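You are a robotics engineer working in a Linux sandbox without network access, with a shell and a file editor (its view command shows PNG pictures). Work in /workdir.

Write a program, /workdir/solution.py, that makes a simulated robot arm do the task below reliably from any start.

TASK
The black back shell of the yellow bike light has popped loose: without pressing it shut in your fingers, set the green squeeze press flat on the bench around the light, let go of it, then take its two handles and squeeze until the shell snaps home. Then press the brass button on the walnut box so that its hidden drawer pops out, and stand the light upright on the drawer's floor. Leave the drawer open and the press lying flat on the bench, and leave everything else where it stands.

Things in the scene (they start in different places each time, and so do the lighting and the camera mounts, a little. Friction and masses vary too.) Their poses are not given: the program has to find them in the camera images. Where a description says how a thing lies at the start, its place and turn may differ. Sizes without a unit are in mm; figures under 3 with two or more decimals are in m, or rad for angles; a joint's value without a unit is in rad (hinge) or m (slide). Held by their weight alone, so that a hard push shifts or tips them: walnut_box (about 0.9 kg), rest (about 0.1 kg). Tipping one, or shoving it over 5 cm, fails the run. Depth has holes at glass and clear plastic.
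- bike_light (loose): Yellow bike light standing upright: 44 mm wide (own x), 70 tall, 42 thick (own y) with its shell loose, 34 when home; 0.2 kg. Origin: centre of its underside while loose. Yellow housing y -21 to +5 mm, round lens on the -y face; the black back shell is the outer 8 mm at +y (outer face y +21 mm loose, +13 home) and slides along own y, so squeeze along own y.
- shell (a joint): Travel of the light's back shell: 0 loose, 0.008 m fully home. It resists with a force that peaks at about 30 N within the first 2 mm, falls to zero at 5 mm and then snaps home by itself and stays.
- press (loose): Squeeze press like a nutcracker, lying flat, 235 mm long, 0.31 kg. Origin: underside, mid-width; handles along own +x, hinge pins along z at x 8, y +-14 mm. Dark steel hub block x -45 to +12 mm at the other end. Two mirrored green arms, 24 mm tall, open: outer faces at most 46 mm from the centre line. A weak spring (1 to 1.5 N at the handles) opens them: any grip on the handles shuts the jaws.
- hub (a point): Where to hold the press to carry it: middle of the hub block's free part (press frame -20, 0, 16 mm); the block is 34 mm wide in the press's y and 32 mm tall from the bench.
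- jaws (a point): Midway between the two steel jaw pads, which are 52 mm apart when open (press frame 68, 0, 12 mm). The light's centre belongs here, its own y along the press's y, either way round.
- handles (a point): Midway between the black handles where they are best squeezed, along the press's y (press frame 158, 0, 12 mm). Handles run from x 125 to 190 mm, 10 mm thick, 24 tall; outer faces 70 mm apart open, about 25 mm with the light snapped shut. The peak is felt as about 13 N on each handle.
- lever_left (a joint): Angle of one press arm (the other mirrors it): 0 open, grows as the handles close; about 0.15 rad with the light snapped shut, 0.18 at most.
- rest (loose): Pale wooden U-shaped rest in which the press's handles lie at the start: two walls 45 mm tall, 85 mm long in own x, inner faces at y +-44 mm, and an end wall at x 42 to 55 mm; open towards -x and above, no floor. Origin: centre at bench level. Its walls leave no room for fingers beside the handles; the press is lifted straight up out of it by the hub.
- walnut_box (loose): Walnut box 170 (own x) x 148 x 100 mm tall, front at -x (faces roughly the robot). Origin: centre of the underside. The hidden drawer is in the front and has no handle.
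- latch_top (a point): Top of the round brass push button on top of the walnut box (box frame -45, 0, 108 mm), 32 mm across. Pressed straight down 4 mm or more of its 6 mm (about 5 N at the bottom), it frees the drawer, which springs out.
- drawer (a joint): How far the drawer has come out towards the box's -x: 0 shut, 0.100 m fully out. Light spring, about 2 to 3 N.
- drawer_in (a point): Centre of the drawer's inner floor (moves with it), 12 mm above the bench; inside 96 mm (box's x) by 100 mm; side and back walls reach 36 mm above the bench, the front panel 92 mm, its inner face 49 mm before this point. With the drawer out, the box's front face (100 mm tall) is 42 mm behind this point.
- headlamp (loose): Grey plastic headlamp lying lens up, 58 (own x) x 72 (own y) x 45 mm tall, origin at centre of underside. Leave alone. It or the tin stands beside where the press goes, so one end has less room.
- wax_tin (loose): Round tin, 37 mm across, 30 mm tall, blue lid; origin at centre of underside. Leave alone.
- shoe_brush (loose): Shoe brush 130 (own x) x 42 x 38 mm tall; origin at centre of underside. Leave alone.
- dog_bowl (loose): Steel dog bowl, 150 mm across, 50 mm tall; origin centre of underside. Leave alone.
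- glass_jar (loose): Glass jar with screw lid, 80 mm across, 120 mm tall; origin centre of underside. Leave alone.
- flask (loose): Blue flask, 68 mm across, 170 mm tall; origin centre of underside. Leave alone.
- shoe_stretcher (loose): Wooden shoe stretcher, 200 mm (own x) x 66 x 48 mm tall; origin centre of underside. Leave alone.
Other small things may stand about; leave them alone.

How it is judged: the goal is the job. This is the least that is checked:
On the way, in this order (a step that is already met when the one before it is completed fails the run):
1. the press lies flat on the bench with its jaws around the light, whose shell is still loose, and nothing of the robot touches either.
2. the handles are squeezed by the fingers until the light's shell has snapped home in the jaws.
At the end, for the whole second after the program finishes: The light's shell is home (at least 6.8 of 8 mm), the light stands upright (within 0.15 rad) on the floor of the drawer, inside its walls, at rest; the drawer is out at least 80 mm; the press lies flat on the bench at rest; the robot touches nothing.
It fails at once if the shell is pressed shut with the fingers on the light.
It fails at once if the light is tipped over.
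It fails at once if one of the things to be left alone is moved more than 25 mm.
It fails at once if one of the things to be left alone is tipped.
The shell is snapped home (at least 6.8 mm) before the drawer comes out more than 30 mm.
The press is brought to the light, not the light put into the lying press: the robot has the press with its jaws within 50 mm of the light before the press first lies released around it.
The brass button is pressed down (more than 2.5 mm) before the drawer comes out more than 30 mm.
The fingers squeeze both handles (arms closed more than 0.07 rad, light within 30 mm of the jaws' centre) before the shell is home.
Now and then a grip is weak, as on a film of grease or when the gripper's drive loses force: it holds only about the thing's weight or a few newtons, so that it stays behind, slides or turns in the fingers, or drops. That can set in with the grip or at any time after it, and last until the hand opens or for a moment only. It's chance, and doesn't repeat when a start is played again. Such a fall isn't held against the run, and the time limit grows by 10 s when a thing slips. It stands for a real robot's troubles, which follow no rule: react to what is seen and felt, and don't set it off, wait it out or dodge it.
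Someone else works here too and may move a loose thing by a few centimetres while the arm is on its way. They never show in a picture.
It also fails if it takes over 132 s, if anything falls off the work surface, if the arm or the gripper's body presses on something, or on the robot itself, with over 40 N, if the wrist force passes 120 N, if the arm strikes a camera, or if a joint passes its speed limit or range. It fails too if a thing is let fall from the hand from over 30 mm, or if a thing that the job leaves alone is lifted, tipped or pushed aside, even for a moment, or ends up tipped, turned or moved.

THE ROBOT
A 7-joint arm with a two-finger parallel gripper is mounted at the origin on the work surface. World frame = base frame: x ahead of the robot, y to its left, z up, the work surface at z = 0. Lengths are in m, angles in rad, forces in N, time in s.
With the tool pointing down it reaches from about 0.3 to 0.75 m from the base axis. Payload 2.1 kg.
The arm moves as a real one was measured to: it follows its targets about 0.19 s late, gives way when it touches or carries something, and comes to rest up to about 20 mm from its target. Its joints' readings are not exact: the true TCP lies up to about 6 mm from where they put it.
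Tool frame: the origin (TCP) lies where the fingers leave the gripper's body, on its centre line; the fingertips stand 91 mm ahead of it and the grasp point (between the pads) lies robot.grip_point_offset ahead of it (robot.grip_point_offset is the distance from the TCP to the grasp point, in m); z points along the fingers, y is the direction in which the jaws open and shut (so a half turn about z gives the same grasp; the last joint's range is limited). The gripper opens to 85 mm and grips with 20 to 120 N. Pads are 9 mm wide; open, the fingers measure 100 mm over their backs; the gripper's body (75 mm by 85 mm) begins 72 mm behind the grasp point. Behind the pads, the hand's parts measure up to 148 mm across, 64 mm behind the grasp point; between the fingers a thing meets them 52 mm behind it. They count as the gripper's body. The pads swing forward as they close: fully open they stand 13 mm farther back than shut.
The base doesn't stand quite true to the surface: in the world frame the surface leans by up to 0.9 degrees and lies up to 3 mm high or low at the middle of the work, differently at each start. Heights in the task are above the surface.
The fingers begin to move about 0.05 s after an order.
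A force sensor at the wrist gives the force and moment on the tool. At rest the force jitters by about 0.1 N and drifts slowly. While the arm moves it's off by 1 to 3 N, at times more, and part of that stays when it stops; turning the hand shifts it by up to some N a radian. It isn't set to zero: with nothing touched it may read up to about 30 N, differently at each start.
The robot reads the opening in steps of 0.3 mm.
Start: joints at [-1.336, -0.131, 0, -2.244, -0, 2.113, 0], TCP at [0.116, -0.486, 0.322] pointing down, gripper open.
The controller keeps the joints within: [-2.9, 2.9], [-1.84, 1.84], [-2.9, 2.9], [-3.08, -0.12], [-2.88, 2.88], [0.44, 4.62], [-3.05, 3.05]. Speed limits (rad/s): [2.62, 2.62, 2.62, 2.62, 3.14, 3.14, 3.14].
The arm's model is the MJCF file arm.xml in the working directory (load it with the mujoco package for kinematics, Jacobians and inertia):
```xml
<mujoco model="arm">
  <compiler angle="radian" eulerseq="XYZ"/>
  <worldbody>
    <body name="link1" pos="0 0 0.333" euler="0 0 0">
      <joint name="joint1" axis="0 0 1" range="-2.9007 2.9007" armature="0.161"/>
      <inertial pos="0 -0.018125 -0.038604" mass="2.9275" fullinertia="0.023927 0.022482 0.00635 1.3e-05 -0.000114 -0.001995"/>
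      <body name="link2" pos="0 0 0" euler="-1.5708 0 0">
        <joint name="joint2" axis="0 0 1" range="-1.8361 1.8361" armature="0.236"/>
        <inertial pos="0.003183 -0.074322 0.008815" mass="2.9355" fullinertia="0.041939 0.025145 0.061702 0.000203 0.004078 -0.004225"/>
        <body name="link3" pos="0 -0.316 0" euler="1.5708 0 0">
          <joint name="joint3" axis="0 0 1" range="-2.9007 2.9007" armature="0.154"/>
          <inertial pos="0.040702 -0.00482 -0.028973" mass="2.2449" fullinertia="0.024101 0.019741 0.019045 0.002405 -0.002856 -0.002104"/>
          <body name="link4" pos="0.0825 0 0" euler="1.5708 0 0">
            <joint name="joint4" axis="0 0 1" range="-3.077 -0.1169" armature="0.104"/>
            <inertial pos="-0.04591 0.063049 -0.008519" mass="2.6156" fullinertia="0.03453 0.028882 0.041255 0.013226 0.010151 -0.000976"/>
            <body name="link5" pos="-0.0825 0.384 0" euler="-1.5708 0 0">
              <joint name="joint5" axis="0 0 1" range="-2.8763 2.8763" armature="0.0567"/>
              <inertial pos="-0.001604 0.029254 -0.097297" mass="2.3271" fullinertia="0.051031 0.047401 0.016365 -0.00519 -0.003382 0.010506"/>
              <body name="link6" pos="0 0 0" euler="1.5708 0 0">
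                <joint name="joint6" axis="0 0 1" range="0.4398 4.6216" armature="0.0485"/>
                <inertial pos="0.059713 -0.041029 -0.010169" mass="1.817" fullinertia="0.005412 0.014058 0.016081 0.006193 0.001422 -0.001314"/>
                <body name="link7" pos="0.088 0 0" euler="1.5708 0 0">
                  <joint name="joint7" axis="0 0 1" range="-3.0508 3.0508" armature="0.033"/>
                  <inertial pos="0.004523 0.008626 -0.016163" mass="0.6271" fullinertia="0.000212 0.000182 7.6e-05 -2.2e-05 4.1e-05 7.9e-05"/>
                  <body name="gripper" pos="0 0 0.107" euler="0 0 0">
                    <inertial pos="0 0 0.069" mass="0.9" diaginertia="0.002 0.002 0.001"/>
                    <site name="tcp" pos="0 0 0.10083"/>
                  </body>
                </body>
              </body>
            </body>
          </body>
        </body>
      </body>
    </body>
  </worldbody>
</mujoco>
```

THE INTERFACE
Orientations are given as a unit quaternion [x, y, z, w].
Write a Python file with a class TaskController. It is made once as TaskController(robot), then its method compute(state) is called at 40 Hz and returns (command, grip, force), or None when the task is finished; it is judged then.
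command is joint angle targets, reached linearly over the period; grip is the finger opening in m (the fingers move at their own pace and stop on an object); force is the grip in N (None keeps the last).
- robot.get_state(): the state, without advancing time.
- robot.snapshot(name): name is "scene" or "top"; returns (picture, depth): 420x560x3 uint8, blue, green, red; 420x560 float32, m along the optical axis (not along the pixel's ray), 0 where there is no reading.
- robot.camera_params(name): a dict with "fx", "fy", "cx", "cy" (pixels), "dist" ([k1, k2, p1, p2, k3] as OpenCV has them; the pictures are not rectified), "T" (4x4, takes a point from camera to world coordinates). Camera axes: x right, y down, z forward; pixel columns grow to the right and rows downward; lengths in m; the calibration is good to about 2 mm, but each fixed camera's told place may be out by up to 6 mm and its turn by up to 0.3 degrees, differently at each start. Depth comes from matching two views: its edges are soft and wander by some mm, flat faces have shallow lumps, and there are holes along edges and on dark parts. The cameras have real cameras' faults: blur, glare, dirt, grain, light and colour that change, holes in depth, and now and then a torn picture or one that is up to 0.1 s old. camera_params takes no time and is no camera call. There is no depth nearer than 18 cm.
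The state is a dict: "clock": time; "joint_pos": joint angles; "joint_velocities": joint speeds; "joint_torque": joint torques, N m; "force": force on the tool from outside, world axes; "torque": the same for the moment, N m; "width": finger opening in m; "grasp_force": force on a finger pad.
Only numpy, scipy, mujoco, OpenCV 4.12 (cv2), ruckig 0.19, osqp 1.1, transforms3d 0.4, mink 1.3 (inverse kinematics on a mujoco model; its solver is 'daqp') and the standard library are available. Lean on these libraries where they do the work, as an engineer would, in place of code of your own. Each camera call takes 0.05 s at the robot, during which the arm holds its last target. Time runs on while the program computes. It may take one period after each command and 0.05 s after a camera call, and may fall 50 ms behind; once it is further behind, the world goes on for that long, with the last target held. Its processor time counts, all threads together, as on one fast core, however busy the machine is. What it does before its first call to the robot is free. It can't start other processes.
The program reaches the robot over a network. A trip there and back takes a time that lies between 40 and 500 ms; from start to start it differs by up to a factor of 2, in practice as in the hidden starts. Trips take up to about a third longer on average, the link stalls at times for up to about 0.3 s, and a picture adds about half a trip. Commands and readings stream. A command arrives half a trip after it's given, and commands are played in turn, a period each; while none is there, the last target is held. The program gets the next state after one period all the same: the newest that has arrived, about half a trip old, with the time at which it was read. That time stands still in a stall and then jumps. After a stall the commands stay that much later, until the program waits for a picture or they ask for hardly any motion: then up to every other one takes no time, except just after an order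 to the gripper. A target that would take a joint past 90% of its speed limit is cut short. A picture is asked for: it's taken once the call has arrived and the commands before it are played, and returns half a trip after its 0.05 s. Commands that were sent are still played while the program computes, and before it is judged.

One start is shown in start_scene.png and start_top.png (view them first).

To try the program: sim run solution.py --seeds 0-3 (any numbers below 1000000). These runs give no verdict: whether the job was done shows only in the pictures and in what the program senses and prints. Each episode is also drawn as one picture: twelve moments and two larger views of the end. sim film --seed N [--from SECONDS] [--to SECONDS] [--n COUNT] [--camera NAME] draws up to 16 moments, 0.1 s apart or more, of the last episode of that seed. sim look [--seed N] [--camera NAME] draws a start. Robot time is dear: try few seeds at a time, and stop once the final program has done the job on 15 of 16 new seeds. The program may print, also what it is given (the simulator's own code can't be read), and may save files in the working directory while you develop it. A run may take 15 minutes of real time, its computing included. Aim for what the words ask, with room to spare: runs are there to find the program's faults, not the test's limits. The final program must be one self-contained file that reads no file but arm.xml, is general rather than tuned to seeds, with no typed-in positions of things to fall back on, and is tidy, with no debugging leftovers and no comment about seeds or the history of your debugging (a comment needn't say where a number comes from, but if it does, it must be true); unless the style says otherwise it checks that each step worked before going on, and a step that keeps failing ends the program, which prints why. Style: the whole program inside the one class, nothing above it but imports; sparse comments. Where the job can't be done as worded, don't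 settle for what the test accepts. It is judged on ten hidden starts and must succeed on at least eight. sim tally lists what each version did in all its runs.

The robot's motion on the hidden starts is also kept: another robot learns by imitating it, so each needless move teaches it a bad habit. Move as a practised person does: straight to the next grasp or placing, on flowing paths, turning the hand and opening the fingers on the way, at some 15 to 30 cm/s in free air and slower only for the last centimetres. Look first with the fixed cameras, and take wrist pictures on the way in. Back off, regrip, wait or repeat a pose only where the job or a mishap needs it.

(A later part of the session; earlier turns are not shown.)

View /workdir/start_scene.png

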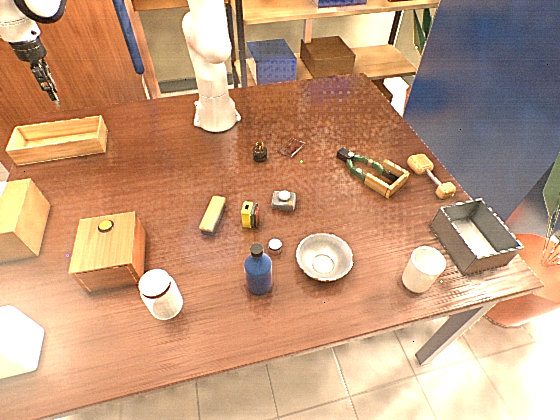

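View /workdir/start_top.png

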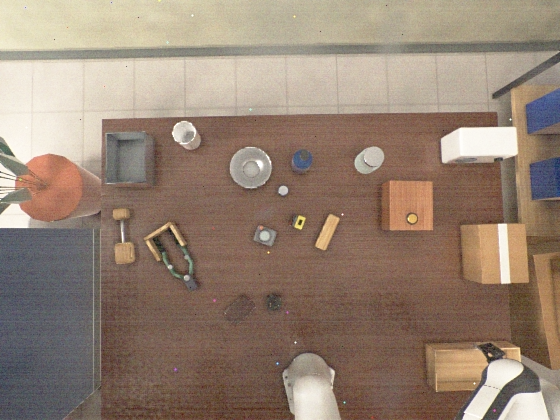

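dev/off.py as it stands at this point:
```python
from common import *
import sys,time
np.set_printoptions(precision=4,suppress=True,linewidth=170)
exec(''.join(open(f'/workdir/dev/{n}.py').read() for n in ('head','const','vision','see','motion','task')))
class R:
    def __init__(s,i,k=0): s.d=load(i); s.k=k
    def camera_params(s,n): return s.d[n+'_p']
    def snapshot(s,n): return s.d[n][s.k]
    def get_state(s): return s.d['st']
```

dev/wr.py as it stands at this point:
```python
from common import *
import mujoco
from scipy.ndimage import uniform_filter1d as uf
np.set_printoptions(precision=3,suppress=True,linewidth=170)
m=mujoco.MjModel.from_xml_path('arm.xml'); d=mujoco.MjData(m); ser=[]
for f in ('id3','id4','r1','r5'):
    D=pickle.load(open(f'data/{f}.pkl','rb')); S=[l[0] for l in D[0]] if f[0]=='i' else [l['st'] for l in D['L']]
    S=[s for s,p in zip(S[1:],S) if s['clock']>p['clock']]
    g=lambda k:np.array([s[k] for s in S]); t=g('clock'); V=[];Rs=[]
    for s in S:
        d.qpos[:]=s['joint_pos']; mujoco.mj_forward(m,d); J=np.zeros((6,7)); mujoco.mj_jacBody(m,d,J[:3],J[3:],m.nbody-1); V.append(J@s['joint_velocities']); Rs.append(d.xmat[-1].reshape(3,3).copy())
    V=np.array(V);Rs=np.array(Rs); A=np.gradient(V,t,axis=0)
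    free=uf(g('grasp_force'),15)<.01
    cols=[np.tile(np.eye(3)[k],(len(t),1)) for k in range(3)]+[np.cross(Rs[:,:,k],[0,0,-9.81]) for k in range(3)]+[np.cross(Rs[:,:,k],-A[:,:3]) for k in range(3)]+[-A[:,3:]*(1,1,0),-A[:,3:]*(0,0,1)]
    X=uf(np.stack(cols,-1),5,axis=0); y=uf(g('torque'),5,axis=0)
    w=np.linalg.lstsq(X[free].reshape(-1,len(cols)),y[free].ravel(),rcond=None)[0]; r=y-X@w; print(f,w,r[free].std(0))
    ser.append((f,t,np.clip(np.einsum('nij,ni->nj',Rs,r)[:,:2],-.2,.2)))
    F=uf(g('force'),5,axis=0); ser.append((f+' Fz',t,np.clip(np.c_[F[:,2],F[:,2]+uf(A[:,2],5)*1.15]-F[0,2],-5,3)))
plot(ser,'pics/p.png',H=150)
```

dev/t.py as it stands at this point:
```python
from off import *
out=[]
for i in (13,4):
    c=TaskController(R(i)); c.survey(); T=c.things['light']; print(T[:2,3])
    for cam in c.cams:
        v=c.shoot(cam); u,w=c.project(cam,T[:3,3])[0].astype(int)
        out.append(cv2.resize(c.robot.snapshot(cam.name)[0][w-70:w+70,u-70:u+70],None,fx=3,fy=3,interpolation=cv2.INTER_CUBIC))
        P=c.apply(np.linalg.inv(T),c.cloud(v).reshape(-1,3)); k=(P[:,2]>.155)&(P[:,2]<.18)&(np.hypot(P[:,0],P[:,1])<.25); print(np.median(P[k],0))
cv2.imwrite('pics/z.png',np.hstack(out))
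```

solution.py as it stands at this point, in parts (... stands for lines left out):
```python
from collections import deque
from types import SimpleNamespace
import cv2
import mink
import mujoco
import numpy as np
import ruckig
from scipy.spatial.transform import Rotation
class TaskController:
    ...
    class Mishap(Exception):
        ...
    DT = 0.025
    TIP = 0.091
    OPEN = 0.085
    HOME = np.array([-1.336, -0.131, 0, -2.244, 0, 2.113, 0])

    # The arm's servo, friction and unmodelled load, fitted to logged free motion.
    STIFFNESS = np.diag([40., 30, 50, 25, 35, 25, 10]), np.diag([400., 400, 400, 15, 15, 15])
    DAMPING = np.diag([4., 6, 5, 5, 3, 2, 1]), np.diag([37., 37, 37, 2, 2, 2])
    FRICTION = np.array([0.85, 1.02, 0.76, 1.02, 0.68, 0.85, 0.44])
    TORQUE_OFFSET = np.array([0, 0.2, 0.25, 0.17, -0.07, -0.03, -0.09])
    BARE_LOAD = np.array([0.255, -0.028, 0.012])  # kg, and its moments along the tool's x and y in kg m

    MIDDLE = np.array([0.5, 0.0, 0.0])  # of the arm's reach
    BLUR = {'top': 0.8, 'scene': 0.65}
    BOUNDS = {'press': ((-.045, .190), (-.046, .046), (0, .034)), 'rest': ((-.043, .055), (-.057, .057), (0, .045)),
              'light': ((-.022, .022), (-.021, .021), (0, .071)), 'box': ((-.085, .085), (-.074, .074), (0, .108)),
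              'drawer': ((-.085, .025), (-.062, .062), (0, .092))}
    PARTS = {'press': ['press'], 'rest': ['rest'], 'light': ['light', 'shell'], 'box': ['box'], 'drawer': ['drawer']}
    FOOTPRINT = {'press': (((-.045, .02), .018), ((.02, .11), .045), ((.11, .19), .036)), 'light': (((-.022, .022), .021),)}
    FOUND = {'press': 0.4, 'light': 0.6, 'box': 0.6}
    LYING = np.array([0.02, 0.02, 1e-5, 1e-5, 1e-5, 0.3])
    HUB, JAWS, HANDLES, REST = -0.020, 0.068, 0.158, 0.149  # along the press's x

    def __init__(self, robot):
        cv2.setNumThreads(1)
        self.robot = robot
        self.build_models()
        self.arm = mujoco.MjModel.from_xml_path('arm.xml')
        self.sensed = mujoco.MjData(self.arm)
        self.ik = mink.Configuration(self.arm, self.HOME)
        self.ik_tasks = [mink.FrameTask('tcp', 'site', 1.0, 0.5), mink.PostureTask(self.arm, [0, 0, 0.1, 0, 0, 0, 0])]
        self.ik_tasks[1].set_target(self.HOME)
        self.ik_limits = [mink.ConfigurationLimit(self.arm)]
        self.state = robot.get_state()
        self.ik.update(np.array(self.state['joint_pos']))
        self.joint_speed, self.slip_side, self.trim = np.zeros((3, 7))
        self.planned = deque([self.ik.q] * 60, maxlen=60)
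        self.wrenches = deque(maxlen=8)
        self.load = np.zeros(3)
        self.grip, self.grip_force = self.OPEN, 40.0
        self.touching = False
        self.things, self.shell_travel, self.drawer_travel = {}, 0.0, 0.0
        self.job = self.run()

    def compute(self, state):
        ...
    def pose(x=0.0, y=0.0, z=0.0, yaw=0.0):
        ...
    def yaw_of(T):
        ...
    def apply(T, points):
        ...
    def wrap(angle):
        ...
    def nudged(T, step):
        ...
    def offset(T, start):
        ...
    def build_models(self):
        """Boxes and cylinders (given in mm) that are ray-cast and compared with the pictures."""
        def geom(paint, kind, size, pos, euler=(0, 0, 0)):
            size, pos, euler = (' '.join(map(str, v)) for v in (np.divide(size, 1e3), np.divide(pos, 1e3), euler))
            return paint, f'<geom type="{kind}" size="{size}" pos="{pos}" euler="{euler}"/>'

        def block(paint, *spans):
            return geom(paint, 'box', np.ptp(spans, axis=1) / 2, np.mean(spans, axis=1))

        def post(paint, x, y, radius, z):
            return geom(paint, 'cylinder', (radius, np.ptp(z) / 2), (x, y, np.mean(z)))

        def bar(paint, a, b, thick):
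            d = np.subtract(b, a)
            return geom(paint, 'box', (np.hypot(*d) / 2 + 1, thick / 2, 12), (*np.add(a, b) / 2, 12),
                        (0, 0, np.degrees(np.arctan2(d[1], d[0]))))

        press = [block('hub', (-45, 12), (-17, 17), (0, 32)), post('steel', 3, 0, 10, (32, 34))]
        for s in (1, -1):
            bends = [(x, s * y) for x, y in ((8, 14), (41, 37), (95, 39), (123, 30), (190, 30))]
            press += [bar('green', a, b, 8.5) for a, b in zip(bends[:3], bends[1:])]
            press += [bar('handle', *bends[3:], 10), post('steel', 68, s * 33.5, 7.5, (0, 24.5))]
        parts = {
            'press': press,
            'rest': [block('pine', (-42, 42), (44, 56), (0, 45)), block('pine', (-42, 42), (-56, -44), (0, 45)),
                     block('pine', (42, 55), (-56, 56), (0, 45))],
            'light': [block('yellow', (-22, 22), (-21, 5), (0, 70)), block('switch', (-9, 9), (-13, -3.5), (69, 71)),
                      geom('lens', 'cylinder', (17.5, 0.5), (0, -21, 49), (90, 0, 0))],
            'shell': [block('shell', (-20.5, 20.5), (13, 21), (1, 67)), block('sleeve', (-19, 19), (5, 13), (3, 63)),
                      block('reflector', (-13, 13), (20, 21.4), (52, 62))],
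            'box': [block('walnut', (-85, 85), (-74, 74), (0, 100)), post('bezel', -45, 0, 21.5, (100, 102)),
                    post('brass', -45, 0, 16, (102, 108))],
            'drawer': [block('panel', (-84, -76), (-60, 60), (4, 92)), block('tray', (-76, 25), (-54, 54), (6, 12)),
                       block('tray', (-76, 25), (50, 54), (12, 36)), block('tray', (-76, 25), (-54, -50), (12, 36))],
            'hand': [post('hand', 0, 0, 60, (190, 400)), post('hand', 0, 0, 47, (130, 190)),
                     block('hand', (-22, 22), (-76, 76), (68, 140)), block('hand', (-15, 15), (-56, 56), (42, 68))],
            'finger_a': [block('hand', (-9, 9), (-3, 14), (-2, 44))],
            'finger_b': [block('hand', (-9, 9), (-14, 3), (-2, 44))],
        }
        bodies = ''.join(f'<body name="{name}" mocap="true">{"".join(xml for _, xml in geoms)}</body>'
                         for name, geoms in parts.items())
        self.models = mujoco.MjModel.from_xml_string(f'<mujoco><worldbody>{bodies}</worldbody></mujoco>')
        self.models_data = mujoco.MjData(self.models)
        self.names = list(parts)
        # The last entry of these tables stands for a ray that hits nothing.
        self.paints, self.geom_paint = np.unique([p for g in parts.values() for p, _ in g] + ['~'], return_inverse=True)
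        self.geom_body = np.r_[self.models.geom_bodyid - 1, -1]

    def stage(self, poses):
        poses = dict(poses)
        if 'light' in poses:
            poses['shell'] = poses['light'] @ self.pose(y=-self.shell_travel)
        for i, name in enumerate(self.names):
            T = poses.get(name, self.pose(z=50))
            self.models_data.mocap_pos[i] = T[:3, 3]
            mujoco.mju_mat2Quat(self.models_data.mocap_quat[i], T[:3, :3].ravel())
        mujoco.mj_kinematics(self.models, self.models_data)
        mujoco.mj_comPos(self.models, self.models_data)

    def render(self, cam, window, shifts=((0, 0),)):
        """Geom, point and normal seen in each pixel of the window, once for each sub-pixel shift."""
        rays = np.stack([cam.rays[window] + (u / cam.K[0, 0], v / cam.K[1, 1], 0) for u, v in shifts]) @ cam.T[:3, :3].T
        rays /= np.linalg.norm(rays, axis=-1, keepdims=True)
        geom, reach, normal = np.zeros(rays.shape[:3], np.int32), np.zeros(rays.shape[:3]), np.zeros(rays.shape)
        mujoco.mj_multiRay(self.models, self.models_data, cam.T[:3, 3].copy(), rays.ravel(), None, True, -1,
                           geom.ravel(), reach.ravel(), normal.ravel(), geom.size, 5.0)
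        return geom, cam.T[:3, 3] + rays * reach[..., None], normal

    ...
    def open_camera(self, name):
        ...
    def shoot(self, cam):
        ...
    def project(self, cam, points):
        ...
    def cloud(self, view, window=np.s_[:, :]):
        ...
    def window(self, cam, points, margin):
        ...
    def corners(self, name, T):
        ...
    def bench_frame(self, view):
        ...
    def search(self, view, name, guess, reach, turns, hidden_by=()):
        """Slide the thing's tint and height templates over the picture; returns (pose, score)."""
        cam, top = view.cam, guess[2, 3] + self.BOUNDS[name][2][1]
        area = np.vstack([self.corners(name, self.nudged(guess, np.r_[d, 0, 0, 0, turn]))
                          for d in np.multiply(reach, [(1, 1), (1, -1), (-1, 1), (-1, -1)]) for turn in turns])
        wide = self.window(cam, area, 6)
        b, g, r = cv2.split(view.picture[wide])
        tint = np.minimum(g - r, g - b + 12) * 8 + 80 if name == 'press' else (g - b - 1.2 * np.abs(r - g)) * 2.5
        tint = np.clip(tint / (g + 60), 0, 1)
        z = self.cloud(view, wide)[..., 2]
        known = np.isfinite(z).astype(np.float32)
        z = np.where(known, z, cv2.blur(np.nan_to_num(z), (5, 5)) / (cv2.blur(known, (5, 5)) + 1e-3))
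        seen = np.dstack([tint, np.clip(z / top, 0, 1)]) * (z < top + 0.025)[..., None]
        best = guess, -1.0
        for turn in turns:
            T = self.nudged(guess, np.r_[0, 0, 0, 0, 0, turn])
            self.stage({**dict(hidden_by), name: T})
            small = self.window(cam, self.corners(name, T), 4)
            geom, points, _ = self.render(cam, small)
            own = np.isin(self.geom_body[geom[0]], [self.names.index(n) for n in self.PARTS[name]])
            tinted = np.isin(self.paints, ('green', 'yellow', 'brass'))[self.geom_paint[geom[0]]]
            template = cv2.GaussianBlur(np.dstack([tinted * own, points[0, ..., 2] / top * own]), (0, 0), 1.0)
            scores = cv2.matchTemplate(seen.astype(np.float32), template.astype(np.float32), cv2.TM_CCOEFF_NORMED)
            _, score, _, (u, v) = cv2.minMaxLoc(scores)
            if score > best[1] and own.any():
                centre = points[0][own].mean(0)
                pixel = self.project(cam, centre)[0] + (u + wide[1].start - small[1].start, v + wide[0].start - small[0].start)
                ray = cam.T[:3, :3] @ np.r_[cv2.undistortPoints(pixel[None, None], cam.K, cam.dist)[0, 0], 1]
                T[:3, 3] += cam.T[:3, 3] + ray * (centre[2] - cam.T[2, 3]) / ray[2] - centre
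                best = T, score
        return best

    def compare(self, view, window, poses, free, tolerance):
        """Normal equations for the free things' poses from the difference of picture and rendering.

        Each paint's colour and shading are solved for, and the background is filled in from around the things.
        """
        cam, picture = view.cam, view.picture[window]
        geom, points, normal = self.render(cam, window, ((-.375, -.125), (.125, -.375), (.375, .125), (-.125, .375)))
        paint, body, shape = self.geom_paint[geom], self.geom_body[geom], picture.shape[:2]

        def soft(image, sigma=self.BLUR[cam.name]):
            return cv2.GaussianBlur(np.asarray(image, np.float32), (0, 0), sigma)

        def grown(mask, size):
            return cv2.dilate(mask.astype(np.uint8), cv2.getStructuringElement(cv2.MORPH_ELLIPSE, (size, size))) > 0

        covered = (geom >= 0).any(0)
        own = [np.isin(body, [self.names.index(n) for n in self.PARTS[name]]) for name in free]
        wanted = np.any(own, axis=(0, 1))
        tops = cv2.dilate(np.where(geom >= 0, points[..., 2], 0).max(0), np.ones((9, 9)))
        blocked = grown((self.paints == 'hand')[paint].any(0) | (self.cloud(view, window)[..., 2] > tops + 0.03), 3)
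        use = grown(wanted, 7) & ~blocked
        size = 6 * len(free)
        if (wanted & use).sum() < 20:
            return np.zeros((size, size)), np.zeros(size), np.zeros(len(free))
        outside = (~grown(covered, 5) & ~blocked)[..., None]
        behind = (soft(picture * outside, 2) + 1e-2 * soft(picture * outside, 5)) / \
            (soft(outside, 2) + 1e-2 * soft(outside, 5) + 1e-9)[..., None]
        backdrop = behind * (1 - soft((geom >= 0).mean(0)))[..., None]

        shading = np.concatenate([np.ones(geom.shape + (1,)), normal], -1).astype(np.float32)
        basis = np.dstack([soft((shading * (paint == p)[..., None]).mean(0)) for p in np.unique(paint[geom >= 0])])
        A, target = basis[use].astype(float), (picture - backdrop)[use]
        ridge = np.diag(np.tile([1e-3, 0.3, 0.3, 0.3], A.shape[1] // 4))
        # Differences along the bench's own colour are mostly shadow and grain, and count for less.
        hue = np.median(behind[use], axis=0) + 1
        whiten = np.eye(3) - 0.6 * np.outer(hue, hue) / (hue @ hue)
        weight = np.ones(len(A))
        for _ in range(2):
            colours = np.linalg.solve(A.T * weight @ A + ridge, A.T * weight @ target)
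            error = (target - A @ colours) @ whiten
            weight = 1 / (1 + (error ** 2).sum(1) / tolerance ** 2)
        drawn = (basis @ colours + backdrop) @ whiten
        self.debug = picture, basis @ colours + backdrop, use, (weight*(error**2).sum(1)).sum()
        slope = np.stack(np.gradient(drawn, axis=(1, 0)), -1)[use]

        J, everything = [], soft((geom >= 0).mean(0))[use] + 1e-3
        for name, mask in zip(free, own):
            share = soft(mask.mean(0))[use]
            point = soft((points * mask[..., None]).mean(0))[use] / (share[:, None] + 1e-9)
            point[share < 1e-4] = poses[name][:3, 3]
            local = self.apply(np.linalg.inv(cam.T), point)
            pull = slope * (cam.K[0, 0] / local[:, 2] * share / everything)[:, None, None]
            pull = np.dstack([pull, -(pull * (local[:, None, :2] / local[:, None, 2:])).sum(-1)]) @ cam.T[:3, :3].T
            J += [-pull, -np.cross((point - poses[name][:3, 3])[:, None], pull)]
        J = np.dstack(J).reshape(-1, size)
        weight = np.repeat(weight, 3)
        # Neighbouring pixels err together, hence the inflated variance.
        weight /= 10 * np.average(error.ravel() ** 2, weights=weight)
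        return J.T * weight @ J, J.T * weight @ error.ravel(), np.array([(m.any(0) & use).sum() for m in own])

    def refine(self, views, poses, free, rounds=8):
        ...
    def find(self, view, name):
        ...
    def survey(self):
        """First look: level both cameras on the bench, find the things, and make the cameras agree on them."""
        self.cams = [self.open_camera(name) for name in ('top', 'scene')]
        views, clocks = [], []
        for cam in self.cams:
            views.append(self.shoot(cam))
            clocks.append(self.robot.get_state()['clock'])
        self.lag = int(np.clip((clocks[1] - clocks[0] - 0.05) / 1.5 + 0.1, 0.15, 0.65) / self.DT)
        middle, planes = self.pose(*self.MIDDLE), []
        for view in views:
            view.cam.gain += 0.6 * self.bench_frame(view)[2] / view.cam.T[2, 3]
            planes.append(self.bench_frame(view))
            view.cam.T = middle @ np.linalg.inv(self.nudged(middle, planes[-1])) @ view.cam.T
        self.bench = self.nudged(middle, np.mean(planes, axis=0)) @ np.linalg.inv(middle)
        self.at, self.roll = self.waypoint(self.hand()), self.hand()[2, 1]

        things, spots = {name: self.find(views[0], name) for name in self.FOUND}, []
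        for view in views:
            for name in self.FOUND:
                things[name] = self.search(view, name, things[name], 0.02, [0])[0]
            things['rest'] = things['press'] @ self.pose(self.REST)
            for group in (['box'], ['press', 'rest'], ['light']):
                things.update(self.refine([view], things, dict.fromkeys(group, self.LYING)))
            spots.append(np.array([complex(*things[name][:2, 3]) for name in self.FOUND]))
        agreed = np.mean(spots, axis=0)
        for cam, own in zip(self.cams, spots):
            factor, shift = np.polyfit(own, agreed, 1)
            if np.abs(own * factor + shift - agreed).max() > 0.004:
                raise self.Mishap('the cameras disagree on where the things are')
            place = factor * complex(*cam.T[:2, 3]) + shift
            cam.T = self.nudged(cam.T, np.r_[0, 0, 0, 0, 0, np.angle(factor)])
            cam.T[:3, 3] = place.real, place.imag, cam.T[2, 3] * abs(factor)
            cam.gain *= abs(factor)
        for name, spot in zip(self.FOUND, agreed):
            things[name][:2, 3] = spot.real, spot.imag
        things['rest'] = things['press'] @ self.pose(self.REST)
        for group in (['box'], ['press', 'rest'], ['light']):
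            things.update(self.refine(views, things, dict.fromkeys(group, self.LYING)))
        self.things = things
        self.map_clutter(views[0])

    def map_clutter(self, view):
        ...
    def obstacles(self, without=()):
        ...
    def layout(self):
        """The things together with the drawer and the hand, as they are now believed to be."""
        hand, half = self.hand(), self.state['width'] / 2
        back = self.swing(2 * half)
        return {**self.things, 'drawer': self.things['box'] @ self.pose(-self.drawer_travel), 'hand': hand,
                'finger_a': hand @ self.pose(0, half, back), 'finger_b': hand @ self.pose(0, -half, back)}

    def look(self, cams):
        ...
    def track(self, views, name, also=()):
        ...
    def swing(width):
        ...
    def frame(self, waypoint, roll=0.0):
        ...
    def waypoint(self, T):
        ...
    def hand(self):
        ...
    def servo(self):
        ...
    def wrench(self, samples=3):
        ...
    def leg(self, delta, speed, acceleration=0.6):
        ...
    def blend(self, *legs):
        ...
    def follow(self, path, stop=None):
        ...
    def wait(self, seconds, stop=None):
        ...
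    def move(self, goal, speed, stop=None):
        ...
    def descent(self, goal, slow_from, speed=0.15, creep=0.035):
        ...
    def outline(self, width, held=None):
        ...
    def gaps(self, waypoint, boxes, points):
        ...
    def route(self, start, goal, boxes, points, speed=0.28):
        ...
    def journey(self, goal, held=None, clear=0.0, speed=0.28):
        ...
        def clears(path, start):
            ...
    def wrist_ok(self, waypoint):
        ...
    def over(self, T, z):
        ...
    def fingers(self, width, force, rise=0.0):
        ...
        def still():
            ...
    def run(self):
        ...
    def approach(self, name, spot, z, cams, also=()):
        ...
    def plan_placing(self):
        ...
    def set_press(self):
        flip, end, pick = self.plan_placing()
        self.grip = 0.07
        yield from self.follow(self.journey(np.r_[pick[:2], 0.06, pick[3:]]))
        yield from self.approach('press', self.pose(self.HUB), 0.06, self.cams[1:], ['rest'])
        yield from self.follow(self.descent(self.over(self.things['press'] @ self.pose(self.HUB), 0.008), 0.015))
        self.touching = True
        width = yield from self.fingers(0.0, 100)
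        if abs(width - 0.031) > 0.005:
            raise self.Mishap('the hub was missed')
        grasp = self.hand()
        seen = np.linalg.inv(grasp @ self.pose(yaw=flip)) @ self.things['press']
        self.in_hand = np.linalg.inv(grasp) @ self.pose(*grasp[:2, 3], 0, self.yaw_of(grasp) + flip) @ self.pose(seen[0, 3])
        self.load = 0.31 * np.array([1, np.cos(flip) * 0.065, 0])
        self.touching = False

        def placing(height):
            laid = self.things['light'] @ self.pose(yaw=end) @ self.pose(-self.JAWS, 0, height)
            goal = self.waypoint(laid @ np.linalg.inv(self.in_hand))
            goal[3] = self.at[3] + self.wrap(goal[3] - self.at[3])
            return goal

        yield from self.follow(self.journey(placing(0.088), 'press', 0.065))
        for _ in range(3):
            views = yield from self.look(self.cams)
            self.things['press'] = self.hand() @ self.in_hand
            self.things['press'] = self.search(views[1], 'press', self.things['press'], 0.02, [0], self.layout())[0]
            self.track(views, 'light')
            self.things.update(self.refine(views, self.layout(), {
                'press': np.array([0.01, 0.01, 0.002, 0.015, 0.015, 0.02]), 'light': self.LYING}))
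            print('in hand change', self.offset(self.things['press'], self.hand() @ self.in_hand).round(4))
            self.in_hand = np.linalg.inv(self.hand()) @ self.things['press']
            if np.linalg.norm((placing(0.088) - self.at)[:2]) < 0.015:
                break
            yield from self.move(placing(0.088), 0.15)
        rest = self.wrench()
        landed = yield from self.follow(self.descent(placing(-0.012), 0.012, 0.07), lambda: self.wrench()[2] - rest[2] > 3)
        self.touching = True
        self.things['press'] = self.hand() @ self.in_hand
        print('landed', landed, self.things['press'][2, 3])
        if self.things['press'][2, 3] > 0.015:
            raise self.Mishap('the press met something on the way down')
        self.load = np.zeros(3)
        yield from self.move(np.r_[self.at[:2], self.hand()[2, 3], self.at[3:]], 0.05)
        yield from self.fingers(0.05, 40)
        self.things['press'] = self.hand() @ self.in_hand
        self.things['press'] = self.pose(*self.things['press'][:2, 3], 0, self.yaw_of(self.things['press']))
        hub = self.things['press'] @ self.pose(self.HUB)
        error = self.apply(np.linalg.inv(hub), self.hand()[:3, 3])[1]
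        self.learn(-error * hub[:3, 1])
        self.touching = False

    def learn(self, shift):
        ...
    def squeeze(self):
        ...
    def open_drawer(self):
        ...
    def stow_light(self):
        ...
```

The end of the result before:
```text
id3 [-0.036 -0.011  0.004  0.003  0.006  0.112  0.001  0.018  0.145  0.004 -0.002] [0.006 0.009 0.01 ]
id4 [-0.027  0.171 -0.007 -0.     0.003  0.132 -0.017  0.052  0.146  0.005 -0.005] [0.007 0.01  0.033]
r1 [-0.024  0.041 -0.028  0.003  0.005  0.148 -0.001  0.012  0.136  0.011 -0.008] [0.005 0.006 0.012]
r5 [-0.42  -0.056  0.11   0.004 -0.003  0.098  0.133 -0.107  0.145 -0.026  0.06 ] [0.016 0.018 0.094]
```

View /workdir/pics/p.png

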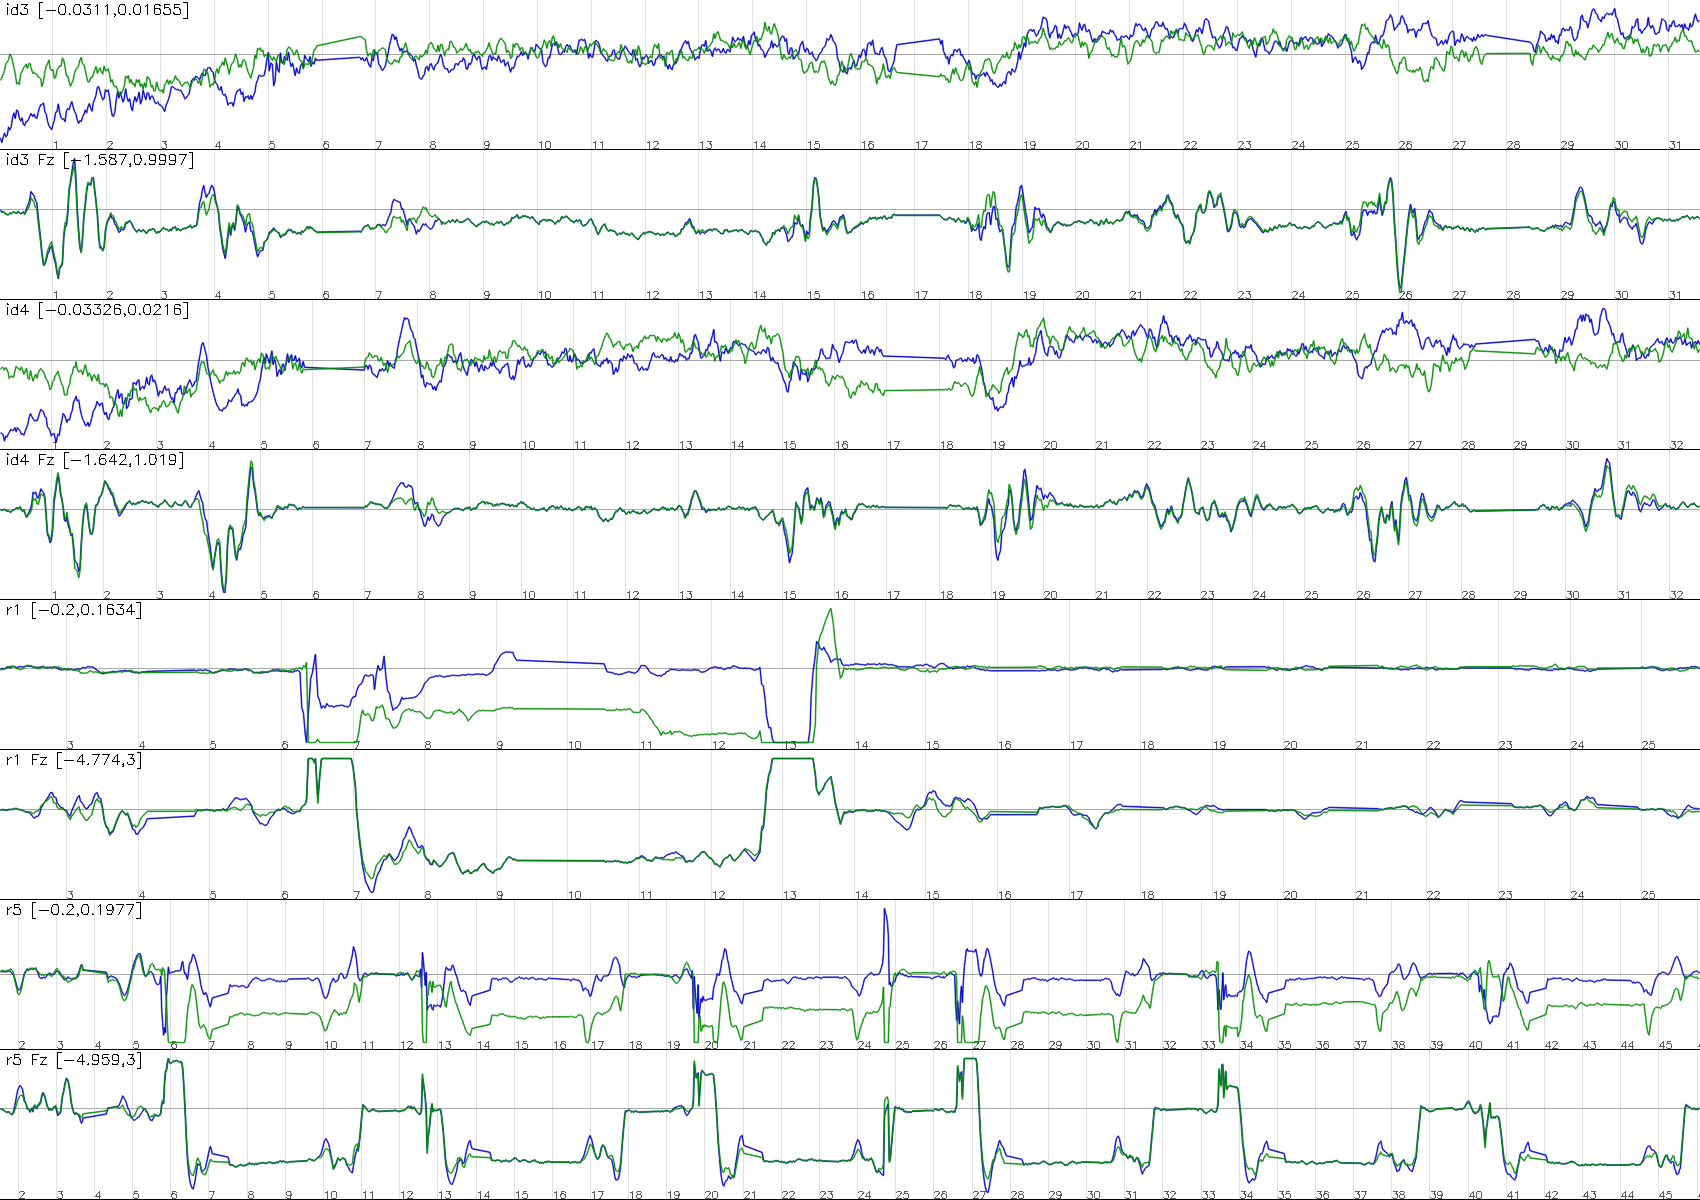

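```bash
cd /workdir; cat > dev/t.py <<'E'
from off import *
out=[]
for f,idx in (('r1',(2,4,6)),('r5',(2,3,5)),('r3',(2,))):
    d=pickle.load(open(f'data/{f}.pkl','rb')); c=TaskController(R(0))
    for i in idx:
        s=d['snaps'][i]; c.state=s['st']; c.bench=s['bench']; H=c.hand(); p=dict(d['cp'][s['cam']],T=s['T'])
        y,z=np.meshgrid(np.arange(-.09,.09,.0004),np.arange(.16,-.02,-.0004))
        uv=proj(p,c.apply(H,np.stack([0*y,y,z],-1).reshape(-1,3))).reshape(*y.shape,2).astype(np.float32)
        im=(np.clip(cv2.remap(s['pic'].astype(np.float32),uv,None,cv2.INTER_CUBIC)/255,0,1)**.6*255).astype(np.uint8)
        im[::25,::5]=(0,255,0); im[::5,::25]=(0,255,0); im[400]=im[:,225]=(255,0,0); cv2.putText(im,'%.1f'%(s['st']['width']*1e3),(3,15),0,.6,(0,255,255)); out.append(im)
out.append(im*0); cv2.imwrite('pics/z.png',np.vstack([np.hstack(out[:4]),np.hstack(out[4:])]))
E
python dev/t.py
```

View /workdir/pics/z.png

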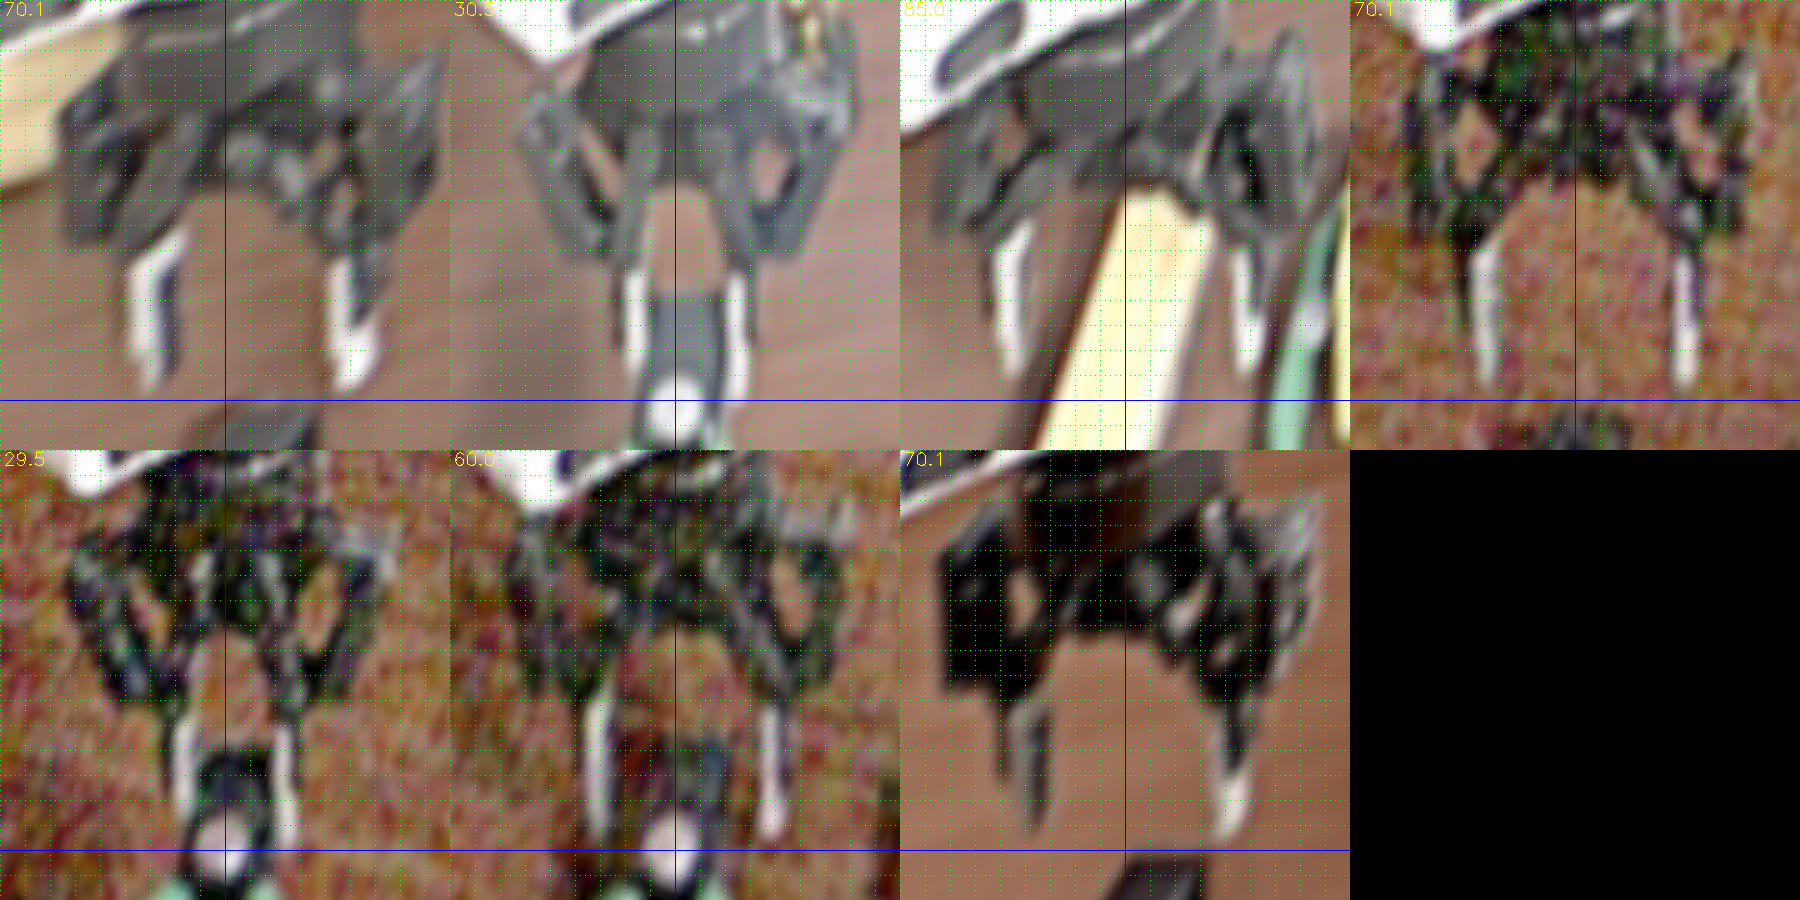

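```bash
cd /workdir; export OMP_NUM_THREADS=1 OPENBLAS_NUM_THREADS=1; cat > dev/ed.py <<'E'
def sub(f,a,b):
    f=f'/workdir/dev/{f}.py'; s=open(f).read(); assert s.count(a)==1,(f,a,s.count(a)); open(f,'w').write(s.replace(a,b))
def between(f,a,b,new):
    f=f'/workdir/dev/{f}.py'; s=open(f).read(); i=s.index(a); j=s.index(b,i) if b else len(s); open(f,'w').write(s[:i]+new+s[j:])
E
cd dev; python - <<'E'
from ed import *
between('vision',"            'hand': [post","        }\n        bodies","""            'hand': [post('arm', 0, 0, 52, (190, 340)), block('arm', (0, 80), (-80, 0), (195, 240)),
                     post('arm', 0, 0, 43, (130, 190)), block('arm', (-20, 20), (-74, 74), (78, 140))],
            'forearm': [block('arm', (-450, -35), (-60, 125), (260, 420))],
        }
        for name, s in (('finger_a', 1), ('finger_b', -1)):
            parts[name] = [block('pad', (-4.5, 4.5), (0, s * 6.5), (0, 46)), block('finger', (-6, 6), (s * 5, s * 10), (20, 50)),
                           block('finger', (-9, 9), (s * 2, s * 14), (46, 58)), block('arm', (-16, 16), (-s * 6, s * 34), (58, 80))]
""")
sub('vision',"        }\n        bodies","        bodies")
sub('vision',"self.paints == 'hand'","self.paints == 'arm'")
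sub('vision',"""        for i, name in enumerate(self.names):
            T = poses""","""        if 'hand' in poses:
            hand = poses[self.held] @ np.linalg.inv(self.in_hand) if self.held in poses else poses['hand']
            half = (self.state['width'] + 4e-5 * self.state['grasp_force']) / 2
            poses.update(hand=hand, forearm=self.pose(*hand[:3, 3], np.arctan2(hand[1, 3], hand[0, 3])),
                         finger_a=hand @ self.pose(0, half, self.swing(2 * half)),
                         finger_b=hand @ self.pose(0, -half, self.swing(2 * half)))
        for i, name in enumerate(self.names):
            T = poses""")
sub('vision',"""    def render(self""","""    def part_of(self, name, geom):
        \"\"\"Which of the geoms move with a thing; the fingers go with what they hold.\"\"\"
        bodies = {'light': ['light', 'shell'], 'hand': []}.get(name, [name])
        if name in ('hand', self.held):
            bodies += ['finger_a', 'finger_b']
        return np.isin(self.geom_body, [self.names.index(body) for body in bodies])[geom]

    def render(self""")
sub('vision',"np.isin(self.geom_body[geom[0]], [self.names.index(n) for n in self.PARTS[name]])","self.part_of(name, geom[0])")
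sub('vision',"np.isin(body, [self.names.index(n) for n in self.PARTS[name]])","self.part_of(name, geom)")
sub('vision',"paint, body, shape = self.geom_paint[geom], self.geom_body[geom], picture.shape[:2]","paint = self.geom_paint[geom]")
sub('vision',"""tops = cv2.dilate(np.where(geom >= 0, points[..., 2], 0).max(0), np.ones((9, 9)))""","""tops = cv2.dilate(np.where(geom >= 0, points[..., 2], 0).max(0), np.ones((9, 9)))""")
between('const',"    PARTS =","    FOOTPRINT","")
sub('const',"'drawer': ((-.085, .025), (-.062, .062), (0, .092))}","'drawer': ((-.085, .025), (-.062, .062), (0, .092)), 'hand': ((-.01, .01), (-.055, .055), (0, .06))}")
sub('const',"[0, 0.2, 0.25, 0.17, -0.07, -0.03, -0.09]","[0.03, -0.25, -0.27, -0.25, 0.1, 0.02, 0.12]")
sub('const',"        self.touching = False\n","        self.touching = False\n        self.held, self.in_hand = None, np.eye(4)\n")
sub('see',"/ 1.5 + 0.1,","/ 1.5 + 0.12,")
between('see',"        hand, half = self.hand()","    def look","""        return {**self.things, 'drawer': self.things['box'] @ self.pose(-self.drawer_travel), 'hand': self.hand()}

""")
E
cd ..; cat > dev/t.py <<'E'
from off import *
out=[]
def replay(d,i):
    s=d['snaps'][i]; c=TaskController(R(0)); c.state=s['st']; c.bench=s['bench']; c.robot.d={n+'_p':p for n,p in d['cp'].items()}
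    cam=c.open_camera(s['cam']); cam.T=s['T']; cam.gain=s['gain']; c.things=dict(s['things'])
    return c,SimpleNamespace(cam=cam,depth=s['depth'],picture=s['pic'].astype(np.float32))
for f,idx in (('r1',(2,5,6,7)),('r5',(2,5,8,11,14)),('r3',(2,))):
    d=pickle.load(open(f'data/{f}.pkl','rb'))
    for i in idx:
        c,v=replay(d,i); lay=c.layout(); H=lay['hand']; o=[]
        for dd in ((0,0),(0,.006),(0,-.006),(.006,0),(-.006,0)):
            lay['hand']=c.nudged(H,np.r_[dd,0,0,0,0]); Q=c.refine([v],lay,{'hand':np.array([.01,.01,1e-5,1e-5,1e-5,1e-5])},12)['hand']; o.append(((Q-H)[:2,3]*1000).round(1))
            if dd==(0,0):
              for a in c.debug[:2]:
                a=cv2.resize(np.clip(a,0,255).astype(np.uint8),None,fx=3,fy=3,interpolation=cv2.INTER_CUBIC)[:180,:180]; b=np.zeros((180,180,3),np.uint8); b[:a.shape[0],:a.shape[1]]=a; out.append(b)
        print(f,i,*o)
cv2.imwrite('pics/z.png',np.vstack([np.hstack(out[:10]),np.hstack(out[10:20])]))
E
python dev/t.py
```

View /workdir/pics/z.png

```text
r1 2 [-2.7  1.2] [-0.7  9.1] [-2.8  1.1] [3.3 3.5] [-3.7  0.9]
r1 5 [-3.2  1.2] [-3.1  1.1] [-3.2  1. ] [-3.   1.2] [-3.2  1.1]
r1 6 [-0.5  2.7] [-0.5  3. ] [-1.5 -3.8] [6.8 4.6] [-2.3  2.6]
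r1 7 [-2.4  2.1] [-0.   2.5] [-1.5 -5.1] [3.6 2.8] [-2.4  2.2]
r5 2 [-1.3  4.8] [-1.3  5. ] [-0.5  4.9] [-1.   4.8] [-1.9  4.8]
r5 5 [-4.5  3.1] [-4.3  3.2] [-2.2  1.8] [-4.1  3.2] [-5.3  2.9]
r5 8 [-4.4  2.9] [-4.9  3.5] [-1.3  2.3] [-1.7  2.9] [-5.4  2.4]
r5 11 [-4.3  3.3] [-4.3  3.5] [-1.9  0.5] [-2.9  1.6] [-5.3  2.9]
r5 14 [-6.5  3. ] [-6.5  3.2] [-2.3  0.9] [-1.4  2.4] [-7.1  2.9]
r3 2 [5.3 2.4] [8.2 3.1] [17.4  3.6] [17.5  3.8] [3.6 1.9]
```

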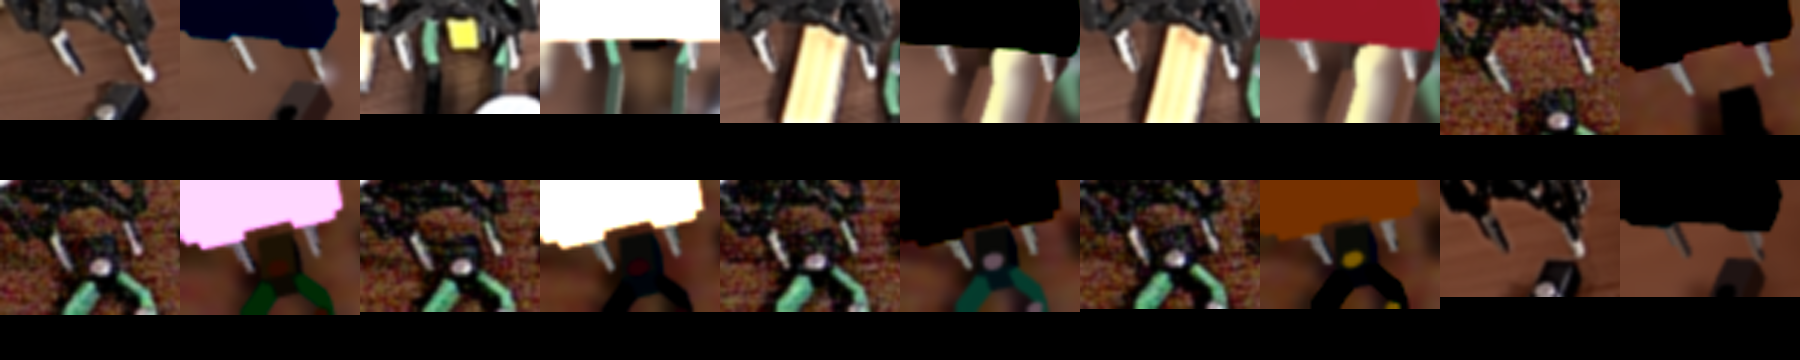

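```bash
cd /workdir; export OMP_NUM_THREADS=1 OPENBLAS_NUM_THREADS=1; cd dev; python - <<'E'
from ed import *
between('vision',"            'hand': [post","        bodies = ''","""            'hand': [post('arm', 0, 0, 52, (190, 340)), block('arm', (0, 80), (-80, 0), (195, 240)),
                     post('arm', 0, 0, 43, (140, 190)), block('arm', (-15, 15), (-74, 74), (100, 140))],
            'forearm': [block('arm', (-450, -35), (-60, 125), (260, 420))],
        }
        for name, s in (('finger_a', 1), ('finger_b', -1)):
            parts[name] = [block('pad', (-4.5, 4.5), (0, s * 6.5), (0, 46)), block('finger', (-5, 5), (s * 5, s * 10), (22, 50)),
                           block('finger', (-7, 7), (s * 2, s * 13), (46, 60)), block('finger', (-9, 9), (0, s * 30), (60, 76)),
                           block('finger', (-12, 12), (-s * 6, s * 34), (76, 100))]
""")
sub('const',"(-.055, .055), (0, .06))","(-.07, .07), (0, .08))")
E
cd ..; python dev/t.py
```

View /workdir/pics/z.png

```text
r1 2 [-0.1  3.2] [-2.   7.8] [2.2 3.8] [7.2 5.6] [-2.4  2.7]
r1 5 [-3.3  0.8] [-3.2  1.2] [-3.6 -0.3] [6.6 1.5] [-3.7  0.2]
r1 6 [-0.  -3.1] [-0.8  2.6] [ 0.2 -3.7] [ 4.2 -1.4] [-2.9 -0.4]
r1 7 [-0.2 -0.6] [-1.9  2. ] [-0.4 -4.3] [ 4.2 -1. ] [-3.4 -0. ]
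r5 2 [-1.1  0.9] [-2.6  4.7] [0.5 0.9] [1.4 3.7] [-3.9  2. ]
r5 5 [-3.9  1. ] [-4.6  2.9] [-2.   0.4] [-1.6  1.2] [-5.7  1.1]
r5 8 [-0.5  0.8] [-1.2  4.5] [0.3 0.9] [2.6 1.5] [-4.4  1.3]
r5 11 [-2.8 -0.5] [-5.4  2.8] [-3.  -0.6] [0.3 0.7] [-5.8  0.4]
r5 14 [-6.3  0.9] [-6.1  3.1] [-3.9  0.5] [9.6 3.7] [-6.5  1. ]
r3 2 [-4.4 -1. ] [-4.3 -0.9] [-4.9 -1.3] [-4.1 -0.9] [-4.8 -1.2]
```

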